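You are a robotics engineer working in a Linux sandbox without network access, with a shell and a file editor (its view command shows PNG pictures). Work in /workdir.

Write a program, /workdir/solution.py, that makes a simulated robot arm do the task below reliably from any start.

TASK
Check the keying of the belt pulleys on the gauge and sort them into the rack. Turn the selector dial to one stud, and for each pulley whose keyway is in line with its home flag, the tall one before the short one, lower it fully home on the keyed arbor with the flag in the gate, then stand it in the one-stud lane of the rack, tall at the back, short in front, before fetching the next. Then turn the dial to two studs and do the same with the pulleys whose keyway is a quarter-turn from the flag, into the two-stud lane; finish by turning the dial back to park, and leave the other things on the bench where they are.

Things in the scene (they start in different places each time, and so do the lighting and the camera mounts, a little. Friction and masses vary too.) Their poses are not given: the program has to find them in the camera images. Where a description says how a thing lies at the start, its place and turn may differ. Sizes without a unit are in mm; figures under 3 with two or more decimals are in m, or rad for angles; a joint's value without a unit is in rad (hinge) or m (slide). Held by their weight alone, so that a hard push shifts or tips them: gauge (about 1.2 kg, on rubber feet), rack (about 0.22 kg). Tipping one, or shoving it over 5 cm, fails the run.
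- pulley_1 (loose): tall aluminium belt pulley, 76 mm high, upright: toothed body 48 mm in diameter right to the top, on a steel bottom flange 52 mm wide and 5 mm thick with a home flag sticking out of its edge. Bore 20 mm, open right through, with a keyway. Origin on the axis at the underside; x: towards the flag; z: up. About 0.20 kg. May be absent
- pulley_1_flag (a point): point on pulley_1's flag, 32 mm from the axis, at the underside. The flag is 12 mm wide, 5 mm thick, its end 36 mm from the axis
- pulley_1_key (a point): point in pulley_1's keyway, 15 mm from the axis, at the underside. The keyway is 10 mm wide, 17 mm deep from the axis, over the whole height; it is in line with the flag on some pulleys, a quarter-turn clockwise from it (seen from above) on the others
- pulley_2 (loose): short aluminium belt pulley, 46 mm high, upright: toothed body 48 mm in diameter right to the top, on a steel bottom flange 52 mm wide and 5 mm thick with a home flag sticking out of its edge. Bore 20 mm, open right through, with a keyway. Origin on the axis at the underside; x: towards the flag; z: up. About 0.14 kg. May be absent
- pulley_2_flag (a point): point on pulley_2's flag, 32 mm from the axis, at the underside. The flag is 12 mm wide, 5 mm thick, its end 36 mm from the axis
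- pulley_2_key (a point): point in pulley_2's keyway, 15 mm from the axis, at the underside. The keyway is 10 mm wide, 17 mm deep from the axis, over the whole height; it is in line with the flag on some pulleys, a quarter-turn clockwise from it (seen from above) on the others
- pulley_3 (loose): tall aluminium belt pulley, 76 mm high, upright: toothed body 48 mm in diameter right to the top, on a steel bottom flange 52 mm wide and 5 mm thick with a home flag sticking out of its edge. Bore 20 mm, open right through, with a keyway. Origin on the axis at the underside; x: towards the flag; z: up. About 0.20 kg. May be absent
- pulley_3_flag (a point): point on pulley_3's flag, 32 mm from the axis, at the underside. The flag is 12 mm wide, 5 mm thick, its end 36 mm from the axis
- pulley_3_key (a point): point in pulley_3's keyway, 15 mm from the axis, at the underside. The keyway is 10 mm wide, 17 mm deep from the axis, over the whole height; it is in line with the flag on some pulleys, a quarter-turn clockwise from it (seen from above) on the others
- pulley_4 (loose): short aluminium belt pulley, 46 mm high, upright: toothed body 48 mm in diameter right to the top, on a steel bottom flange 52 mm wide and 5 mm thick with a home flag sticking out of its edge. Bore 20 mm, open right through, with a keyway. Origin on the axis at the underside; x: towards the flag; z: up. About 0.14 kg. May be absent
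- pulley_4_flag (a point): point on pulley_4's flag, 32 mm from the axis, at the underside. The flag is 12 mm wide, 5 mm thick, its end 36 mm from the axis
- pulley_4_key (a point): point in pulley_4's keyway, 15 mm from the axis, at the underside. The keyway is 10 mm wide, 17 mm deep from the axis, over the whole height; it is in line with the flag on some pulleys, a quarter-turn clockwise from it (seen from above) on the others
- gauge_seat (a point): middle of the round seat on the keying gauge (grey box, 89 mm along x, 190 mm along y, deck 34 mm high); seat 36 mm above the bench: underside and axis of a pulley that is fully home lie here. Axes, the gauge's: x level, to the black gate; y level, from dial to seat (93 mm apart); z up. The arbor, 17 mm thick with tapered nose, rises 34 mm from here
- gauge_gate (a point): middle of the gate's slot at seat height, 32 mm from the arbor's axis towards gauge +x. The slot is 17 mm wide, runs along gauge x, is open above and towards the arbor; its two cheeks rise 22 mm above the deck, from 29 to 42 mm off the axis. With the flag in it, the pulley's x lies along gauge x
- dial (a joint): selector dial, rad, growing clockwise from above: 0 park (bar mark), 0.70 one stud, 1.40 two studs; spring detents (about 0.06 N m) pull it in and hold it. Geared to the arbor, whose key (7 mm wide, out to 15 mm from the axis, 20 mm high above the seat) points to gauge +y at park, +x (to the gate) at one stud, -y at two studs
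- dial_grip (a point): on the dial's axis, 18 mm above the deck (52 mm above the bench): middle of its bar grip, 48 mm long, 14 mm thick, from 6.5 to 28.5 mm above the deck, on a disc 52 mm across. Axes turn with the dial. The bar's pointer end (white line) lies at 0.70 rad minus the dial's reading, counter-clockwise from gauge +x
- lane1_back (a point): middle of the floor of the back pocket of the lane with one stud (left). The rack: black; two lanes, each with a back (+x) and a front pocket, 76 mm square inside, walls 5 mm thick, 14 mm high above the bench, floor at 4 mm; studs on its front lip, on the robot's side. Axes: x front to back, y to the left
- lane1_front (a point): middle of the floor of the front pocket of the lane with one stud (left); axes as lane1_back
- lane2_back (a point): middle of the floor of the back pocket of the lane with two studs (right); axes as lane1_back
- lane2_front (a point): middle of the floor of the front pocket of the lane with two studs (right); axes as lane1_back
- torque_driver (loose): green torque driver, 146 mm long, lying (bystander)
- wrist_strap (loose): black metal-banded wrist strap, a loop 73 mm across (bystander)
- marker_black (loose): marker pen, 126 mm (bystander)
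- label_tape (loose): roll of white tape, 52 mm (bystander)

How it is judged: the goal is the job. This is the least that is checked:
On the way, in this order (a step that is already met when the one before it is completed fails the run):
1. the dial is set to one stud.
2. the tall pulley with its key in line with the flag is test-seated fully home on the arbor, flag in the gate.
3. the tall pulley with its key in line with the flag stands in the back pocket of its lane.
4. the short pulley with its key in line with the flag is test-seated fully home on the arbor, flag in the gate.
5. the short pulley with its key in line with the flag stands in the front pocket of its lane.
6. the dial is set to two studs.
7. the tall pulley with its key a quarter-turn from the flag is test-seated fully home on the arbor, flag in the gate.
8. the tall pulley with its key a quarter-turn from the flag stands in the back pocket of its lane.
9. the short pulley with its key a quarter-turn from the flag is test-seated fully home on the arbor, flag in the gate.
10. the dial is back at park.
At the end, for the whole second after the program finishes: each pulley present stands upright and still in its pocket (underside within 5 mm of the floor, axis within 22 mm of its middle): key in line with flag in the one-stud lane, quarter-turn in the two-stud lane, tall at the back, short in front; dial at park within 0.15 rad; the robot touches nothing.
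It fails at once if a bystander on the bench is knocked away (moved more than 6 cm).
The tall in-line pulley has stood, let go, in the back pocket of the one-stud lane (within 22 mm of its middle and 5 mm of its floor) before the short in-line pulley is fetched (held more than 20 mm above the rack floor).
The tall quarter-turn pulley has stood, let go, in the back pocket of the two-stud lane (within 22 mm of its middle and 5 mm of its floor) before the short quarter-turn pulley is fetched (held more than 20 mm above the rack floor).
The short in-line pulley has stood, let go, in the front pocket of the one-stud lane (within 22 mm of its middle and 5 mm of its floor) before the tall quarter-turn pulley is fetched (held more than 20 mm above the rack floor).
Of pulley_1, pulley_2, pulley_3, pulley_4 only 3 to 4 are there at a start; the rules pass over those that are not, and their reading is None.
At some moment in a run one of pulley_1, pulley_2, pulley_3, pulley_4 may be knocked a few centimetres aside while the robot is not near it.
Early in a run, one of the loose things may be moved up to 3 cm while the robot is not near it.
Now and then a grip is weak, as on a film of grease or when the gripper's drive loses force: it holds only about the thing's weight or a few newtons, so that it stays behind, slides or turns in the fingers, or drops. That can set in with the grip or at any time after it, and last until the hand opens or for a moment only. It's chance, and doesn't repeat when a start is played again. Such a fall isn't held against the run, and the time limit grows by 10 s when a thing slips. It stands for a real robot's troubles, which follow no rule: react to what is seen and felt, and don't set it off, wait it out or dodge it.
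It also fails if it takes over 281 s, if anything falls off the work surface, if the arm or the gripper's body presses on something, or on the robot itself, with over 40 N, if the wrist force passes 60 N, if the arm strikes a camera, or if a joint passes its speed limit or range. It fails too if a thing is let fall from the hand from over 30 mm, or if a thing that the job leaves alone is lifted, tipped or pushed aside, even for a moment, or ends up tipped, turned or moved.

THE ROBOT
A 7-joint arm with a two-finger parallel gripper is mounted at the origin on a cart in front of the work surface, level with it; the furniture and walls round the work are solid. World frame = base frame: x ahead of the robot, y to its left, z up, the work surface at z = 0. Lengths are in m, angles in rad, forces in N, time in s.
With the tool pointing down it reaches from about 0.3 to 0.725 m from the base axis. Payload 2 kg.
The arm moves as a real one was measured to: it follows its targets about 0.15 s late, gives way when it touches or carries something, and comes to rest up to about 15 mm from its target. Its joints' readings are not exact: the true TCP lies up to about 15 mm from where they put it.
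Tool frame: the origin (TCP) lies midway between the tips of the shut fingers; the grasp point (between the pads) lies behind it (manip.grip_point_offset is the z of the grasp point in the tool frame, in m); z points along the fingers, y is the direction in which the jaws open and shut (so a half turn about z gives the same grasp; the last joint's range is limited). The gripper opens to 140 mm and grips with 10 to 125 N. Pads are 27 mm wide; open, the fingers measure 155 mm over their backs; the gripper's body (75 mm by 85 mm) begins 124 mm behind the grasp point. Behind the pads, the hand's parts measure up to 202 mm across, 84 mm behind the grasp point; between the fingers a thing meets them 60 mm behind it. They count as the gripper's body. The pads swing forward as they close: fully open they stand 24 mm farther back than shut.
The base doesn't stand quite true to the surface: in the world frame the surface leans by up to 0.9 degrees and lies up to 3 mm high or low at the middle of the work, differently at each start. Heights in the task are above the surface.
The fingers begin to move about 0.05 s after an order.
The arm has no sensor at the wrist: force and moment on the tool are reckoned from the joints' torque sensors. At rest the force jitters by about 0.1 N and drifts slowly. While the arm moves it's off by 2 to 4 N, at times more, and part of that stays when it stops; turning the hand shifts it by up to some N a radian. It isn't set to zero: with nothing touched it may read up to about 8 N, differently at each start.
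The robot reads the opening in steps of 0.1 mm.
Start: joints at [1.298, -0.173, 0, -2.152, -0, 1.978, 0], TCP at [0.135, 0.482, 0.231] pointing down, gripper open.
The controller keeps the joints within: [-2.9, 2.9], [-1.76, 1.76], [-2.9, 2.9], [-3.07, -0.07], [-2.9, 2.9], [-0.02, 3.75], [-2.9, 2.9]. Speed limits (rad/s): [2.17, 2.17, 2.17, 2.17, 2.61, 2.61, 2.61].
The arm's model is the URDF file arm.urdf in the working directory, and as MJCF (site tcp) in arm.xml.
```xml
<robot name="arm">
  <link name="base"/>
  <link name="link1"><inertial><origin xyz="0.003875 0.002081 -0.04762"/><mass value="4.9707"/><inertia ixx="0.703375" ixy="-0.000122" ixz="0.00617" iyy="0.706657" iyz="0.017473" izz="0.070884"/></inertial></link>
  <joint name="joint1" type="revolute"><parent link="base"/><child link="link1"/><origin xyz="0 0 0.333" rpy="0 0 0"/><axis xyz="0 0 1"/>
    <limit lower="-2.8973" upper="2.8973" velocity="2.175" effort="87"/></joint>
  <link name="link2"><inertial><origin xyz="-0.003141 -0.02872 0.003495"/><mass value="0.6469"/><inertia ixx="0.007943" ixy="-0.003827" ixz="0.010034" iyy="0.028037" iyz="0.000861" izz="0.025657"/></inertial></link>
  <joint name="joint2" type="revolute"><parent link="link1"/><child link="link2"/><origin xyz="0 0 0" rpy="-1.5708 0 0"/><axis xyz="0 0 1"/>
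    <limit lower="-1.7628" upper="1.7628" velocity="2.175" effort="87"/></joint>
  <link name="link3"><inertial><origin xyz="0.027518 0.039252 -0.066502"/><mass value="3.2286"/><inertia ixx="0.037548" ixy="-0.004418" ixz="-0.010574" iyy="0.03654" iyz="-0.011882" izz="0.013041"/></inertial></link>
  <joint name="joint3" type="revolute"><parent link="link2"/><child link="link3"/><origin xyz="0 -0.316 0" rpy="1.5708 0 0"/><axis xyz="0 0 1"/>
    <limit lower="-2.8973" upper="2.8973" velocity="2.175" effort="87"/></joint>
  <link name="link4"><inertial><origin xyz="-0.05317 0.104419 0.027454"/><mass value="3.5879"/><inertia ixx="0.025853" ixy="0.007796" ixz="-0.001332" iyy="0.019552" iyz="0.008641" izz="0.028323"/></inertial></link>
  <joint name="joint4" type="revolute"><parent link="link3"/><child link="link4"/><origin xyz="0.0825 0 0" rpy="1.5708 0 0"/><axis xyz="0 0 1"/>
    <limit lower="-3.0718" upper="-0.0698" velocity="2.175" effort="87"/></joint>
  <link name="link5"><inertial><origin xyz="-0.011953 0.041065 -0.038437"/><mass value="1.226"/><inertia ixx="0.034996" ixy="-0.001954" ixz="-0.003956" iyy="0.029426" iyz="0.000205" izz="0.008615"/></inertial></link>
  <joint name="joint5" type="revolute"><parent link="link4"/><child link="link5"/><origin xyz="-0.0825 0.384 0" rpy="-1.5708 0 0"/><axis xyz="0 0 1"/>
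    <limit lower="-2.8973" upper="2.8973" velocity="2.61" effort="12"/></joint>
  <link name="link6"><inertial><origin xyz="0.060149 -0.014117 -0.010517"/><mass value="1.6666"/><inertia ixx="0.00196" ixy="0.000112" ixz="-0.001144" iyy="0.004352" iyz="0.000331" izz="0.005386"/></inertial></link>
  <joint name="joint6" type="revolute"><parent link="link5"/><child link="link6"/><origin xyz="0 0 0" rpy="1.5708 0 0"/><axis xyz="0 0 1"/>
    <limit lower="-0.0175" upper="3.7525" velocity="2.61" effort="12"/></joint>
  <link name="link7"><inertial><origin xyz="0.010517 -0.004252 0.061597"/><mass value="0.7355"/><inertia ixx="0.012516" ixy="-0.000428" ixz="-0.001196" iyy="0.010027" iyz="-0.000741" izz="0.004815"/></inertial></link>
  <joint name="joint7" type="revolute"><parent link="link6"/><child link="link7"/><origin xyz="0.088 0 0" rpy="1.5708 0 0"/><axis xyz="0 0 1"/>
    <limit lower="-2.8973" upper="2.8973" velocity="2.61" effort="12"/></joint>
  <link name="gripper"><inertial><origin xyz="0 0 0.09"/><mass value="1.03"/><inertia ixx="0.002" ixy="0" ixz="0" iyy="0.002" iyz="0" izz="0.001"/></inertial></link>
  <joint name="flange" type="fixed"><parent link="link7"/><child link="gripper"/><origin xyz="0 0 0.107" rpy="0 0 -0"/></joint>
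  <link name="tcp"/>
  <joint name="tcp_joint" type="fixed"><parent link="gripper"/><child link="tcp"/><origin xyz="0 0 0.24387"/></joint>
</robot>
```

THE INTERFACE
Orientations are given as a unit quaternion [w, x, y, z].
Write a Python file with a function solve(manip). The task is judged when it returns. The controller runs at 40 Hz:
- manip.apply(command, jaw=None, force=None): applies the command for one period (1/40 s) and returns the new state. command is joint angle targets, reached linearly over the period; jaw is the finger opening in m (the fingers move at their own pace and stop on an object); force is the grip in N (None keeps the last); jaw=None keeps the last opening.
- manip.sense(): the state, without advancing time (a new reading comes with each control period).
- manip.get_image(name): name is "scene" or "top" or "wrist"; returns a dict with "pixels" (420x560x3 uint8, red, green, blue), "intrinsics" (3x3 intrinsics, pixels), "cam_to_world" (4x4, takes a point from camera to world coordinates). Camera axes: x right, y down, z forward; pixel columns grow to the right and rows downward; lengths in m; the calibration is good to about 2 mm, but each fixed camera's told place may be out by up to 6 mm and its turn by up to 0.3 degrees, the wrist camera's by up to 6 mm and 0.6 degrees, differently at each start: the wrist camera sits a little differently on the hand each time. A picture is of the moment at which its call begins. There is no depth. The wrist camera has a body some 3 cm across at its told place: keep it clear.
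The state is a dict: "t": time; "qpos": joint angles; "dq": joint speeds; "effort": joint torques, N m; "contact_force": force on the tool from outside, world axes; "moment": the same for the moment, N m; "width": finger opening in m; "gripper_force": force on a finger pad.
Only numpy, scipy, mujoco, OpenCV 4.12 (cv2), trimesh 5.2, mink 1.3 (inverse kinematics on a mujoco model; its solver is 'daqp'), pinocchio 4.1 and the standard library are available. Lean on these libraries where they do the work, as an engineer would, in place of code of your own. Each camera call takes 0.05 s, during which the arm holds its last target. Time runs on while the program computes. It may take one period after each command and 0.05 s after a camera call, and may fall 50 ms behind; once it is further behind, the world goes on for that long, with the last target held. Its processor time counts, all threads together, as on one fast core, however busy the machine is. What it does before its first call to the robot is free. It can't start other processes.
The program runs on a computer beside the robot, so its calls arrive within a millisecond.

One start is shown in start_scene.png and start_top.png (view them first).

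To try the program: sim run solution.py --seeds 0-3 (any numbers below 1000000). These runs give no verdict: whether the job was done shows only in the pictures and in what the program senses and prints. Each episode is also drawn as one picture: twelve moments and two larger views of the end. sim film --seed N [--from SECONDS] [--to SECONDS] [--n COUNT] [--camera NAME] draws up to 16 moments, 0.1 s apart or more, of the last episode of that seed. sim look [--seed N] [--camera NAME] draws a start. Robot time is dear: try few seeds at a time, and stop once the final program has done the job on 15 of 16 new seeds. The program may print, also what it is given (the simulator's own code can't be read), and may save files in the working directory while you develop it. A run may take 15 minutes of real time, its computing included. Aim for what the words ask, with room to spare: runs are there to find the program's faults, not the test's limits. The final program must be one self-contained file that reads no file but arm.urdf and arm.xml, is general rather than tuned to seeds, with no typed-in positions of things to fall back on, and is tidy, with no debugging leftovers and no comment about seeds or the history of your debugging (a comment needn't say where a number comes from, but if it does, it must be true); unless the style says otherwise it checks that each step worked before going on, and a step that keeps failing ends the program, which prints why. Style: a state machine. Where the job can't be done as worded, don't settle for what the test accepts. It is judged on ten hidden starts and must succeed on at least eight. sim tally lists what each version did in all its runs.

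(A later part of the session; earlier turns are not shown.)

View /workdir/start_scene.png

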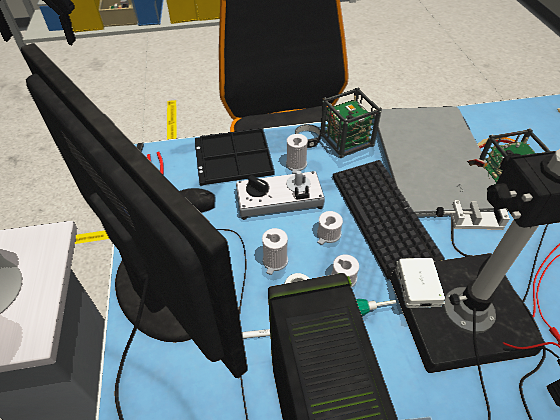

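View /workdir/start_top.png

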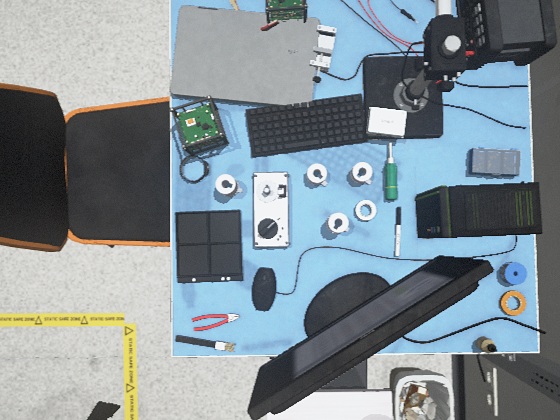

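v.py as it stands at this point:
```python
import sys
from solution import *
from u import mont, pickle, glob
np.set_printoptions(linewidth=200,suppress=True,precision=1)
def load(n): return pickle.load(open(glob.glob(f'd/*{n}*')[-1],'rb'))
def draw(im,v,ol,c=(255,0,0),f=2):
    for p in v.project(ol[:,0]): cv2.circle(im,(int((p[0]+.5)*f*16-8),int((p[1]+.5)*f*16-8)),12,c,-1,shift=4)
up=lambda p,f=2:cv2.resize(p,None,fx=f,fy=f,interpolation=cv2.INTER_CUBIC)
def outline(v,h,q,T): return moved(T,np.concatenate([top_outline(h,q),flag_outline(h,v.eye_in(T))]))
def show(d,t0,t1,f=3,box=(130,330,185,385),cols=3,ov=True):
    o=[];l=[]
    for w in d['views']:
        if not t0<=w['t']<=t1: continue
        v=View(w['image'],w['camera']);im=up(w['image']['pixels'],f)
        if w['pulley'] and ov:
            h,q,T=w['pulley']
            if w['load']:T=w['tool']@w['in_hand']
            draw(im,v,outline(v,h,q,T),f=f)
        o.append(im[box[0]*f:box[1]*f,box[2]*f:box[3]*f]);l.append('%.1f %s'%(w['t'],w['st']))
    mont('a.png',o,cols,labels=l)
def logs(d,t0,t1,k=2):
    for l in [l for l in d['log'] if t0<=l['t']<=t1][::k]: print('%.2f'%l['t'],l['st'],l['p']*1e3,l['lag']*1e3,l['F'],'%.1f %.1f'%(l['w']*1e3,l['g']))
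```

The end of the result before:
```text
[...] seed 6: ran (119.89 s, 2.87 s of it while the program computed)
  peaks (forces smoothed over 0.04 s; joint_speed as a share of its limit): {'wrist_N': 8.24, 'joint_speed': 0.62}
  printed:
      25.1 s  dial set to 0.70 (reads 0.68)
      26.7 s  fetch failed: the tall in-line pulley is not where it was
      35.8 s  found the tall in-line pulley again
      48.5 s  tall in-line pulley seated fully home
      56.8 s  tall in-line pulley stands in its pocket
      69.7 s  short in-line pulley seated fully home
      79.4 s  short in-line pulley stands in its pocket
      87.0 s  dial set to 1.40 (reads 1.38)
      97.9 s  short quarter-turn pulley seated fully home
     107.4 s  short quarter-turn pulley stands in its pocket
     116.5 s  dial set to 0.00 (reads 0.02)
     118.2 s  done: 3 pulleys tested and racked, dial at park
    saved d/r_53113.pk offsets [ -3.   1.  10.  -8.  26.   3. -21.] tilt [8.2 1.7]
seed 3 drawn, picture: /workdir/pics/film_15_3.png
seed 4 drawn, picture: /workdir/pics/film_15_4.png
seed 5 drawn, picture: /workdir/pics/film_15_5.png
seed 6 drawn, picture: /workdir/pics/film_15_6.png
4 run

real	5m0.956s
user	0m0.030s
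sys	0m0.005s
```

```bash
cd /workdir; sed -n '/^seed 6: ran/,/48.5 s/p' o1.txt; sed -n '/100.8 s  tall q/,/128.7/p' o1.txt; grep -E ' (seat|gripfit|rack|kinds|room|at) ' o1.txt | sort -s -k1,1 | cut -c15- | pr -2 -t -w170; python -c "
from v import *
d=load(53113);show(d,12,42,f=1,box=(0,420,0,560),cols=3)"
```

View /workdir/pics/a.png

```text
seed 6: ran (119.89 s, 2.87 s of it while the program computed)
  peaks (forces smoothed over 0.04 s; joint_speed as a share of its limit): {'wrist_N': 8.24, 'joint_speed': 0.62}
  printed:
              cand 0.92 0.92 0.79 [0.71 0.01]
              cand 0.91 0.92 0.78 [ 0.69 -0.07]
              cand 0.91 0.58 0.55 [ 0.57 -0.13]
              cand 0.9 0.87 0.87 [ 0.57 -0.01]
              dots 6
              dots 5
              dots 7
              dots 7
              dots 7
              kinds 1.81 4.03 1.74 3.09
              kinds 1.98 3.19 2.2 4.28
              kinds 4.14 2.0 3.24 1.83
              gauge [-0.02  0.13  0.02] 7
              gauge [-0.12 -0.04 -0.12] 5
      25.1 s  dial set to 0.70 (reads 0.68)
      26.7 s  fetch failed: the tall in-line pulley is not where it was
              arbor 0.19 0.04
              arbor 0.3 0.04
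              locate tall in-line pulley 0.93 1.28 1.28 62.74
      35.8 s  found the tall in-line pulley again
              locate tall in-line pulley 0.92 1.72 1.72 0.49
              at [716.07  75.27   0.  ] -1.01
              grasp [1.   1.15 1.35 1.44 1.44 1.34]
              gripfit 0.83 [ 0.36 -0.28  0.  ] -0.02 [-0.57  0.06 33.98]
              grip 0.93 -0.6 -0.01 39.78 47.82
              grip 0.91 -1.01 -0.02 39.77 47.82
              gauge [0.22 0.08 0.26] 5
              grip 0.91 -0.94 -0.01 40.37 47.82
              lower -0.06
              seat [ 0.17  0.42 35.78] -0.0 0.0
      48.5 s  tall in-line pulley seated fully home
     100.8 s  tall quarter-turn pulley stands in its pocket
              locate short quarter-turn pulley 0.91 1.65 1.65 0.1
              at [653.6 272.7   0. ] -1.06
              grasp [1.31 1.42 1.48 1.49 1.48 1.42 1.31]
              gripfit 0.83 [-0.22 -0.36  0.  ] 0.0 [-0.27 -0.39 18.92]
              grip 0.91 -0.63 -0.02 36.18 46.64
              grip 0.88 -1.35 -0.04 36.19 46.64
              gauge [-0.02 -0.09  0.19] 6
              grip 0.92 3.87 -0.04 36.18 46.9
     111.7 s  the short quarter-turn pulley has slid +4 mm and turned -0.04 rad in the fingers
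              lower -1.33
              seat [-4.000e-01  2.000e-02  3.417e+01] -0.04 0.0
     112.3 s  short quarter-turn pulley seated fully home
              arbor 0.88 0.04
              at [673.5  134.43  36.5 ] -1.56
              grasp [0.69 0.68 0.65 0.62 0.61 0.64 0.68]
              gripfit 0.88 [ 0.72 -1.41  0.  ] 0.01 [-1.22 -0.42 22.63]
              grip 0.91 -0.3 -0.0 39.87 46.77
              grip 0.92 0.42 0.0 39.83 46.77
              rack 0.58 [-0.34 -0.23] -0.02
              locate tall in-line pulley 0.8 1.61 1.61 0.63
              locate short in-line pulley 0.8 1.7 1.7 0.62
              locate tall quarter-turn pulley 0.88 1.69 1.69 1.01
              room 12.66
              grip 0.93 0.4 0.0 40.48 46.77
              lower 1.19
              locate short quarter-turn pulley 0.91 1.63 1.63 1.12
     128.7 s  short quarter-turn pulley stands in its pocket
at [706.38  16.77   0.	] -1.56							     rack 0.68 [-0.59  0.06] -0.05
at [648.78 288.3    0.	] -0.8							     rack 0.64 [ 0.77 -0.32] -0.05
at [697.24 -94.57   0.	] -1.95							     rack 0.42 [-1.4   0.14] -0.05
at [597.22  52.15   0.	] -1.99							     rack 0.68 [0.35 0.17] -0.05
at [597.01  52.54   0.	] -1.99							     rack 0.75 [ 7.34 -5.45] -0.02
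at [682.1  -46.01   0.	] -2.12							     rack 0.65 [-0.47  0.06] -0.02
at [681.94 -45.97   0.	] -2.11							     rack 0.66 [ 0.83 -0.41] -0.02
at [700.17  24.94   0.	] -0.87							     rack 0.58 [-0.34 -0.23] -0.02
at [574.69  12.33   0.	] -1.43							     rack 0.71 [-0.59  0.52] -0.02
at [653.6 272.7	  0. ] -1.06							     rack 0.74 [ 6.97 -6.91] -0.04
at [673.5  134.43  36.5 ] -1.56							     rack 0.64 [-0.7   0.32] -0.04
at [667.98 238.18   0.	] -2.52							     rack 0.6 [ 1.11 -0.87] -0.05
at [680.98 -89.67   0.	] -0.88							     rack 0.43 [-1.89  0.35] -0.04
at [708.89  11.26   0.	] -2.28							     rack 0.69 [0.26 0.36] -0.04
at [632.24 -53.98   0.	] -1.46							     rack 0.73 [-0.09  4.45] -0.04
at [632.27 -54.56   0.	] -1.46							     rack 0.69 [-0.65 -0.03] -0.04
at [716.07  75.27   0.	] -1.01							     rack 0.45 [-0.72 -0.49] -0.04
at [693.1  -70.74   0.	] -1.16							     rack 0.71 [0.15 0.48] -0.04
at [572.49 -11.37   0.	] -1.64							     room 15.0
gripfit 0.8 [-0.19 -0.3	  0.  ] -0.0 [-0.29  0.06 33.58]			     room 12.66
gripfit 0.8 [0.26 0.07 0.  ] -0.0 [-0.21  0.11 19.  ]				     room 13.05
gripfit 0.81 [-0.26 -0.14  0.  ] -0.0 [ 0.09  0.1  33.53]			     room 12.32
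gripfit 0.84 [ 0.08 -0.42  0.  ] -0.0 [-0.68 -0.06 19.24]			     room 15.0
gripfit 0.9 [-0.47 -0.09  0.  ] 0.01 [-0.43 -0.36 34.06]			     room 12.66
gripfit 0.88 [-0.57 -0.01  0.  ] 0.0 [-0.49 -0.36 34.08]			     room 13.05
gripfit 0.88 [ 0.17 -0.62  0.  ] 0.0 [-0.65 -0.41 18.9 ]			     room 12.66
gripfit 0.86 [-0.2 -0.3	 0. ] 0.0 [-0.44 -0.36 34.08]				     room 15.0
gripfit 0.83 [-0.22 -0.36  0.  ] 0.0 [-0.27 -0.39 18.92]			     room 13.05
gripfit 0.88 [ 0.72 -1.41  0.  ] 0.01 [-1.22 -0.42 22.63]			     room 13.05
gripfit 0.9 [-0.05  0.07  0.  ] 0.0 [ 3.000e-02 -1.000e-01  3.404e+01]		     room 13.4
gripfit 0.89 [-0.04 -0.21  0.  ] 0.02 [-0.05 -0.08 18.9 ]			     room 15.0
gripfit 0.89 [-0.15  0.13  0.  ] -0.0 [ 2.500e-01 -1.000e-02  3.355e+01]	     room 12.66
gripfit 0.88 [0.08 0.2	0.  ] 0.01 [ 0.52 -0.19 18.98]				     room 12.66
gripfit 0.83 [ 0.36 -0.28  0.  ] -0.02 [-0.57  0.06 33.98]			     seat [ 0.46  0.77 37.82] 0.0 0.0
gripfit 0.85 [ 0.15 -0.44  0.  ] -0.0 [-0.85  0.05 18.87]			     seat [-0.05  0.09 34.71] 0.0 0.0
gripfit 0.86 [-0.01 -0.34  0.  ] -0.0 [-0.55 -0.   18.97]			     seat [ 0.46  0.27 38.14] 0.0 0.0
kinds 2.91 1.81 3.7 2.12							     seat [ 0.08  0.23 36.77] -0.0 0.0
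kinds 1.69 3.0 2.13 3.9								     seat [-0.31  0.33 36.53] -0.0 0.0
kinds 3.95 1.94 3.01 1.81							     seat [-0.16  0.61 35.98] -0.0 0.0
kinds 2.15 3.98 1.9 3.04							     seat [-1.0e-02 -3.0e-02  3.6e+01] -0.0 0.0
kinds 4.16 2.62 3.26 2.47							     seat [-4.000e-01  2.000e-02  3.417e+01] -0.04 0.0
kinds 3.34 1.53 4.14 1.96							     seat [ 0.19  0.42 36.03] -0.0 0.0
kinds 1.93 4.13 1.85 3.16							     seat [-0.3	 1.3 35.5] 0.0 0.0
kinds 1.97 3.17 2.31 4.17							     seat [ 0.31  0.53 36.08] -0.0 0.0
kinds 1.84 4.08 1.56 2.96							     seat [ 0.16  0.85 35.83] 0.0 0.0
kinds 1.96 3.13 2.19 4.24							     seat [ 0.17  0.42 35.78] -0.0 0.0
kinds 3.16 1.49 4.32 2.02							     seat [ 0.12  0.56 36.15] -0.0 0.0
kinds 4.27 1.92 3.05 1.72							     seat [ 0.32  0.45 36.85] 0.0 0.0
kinds 1.81 4.03 1.74 3.09							     done: 3 pulleys tested and racked, dial at park
kinds 1.98 3.19 2.2 4.28							     done: 4 pulleys tested and racked, dial at park
kinds 4.14 2.0 3.24 1.83							     done: 4 pulleys tested and racked, dial at park
rack 0.75 [5.79 1.75] -0.05							     done: 4 pulleys tested and racked, dial at park
```

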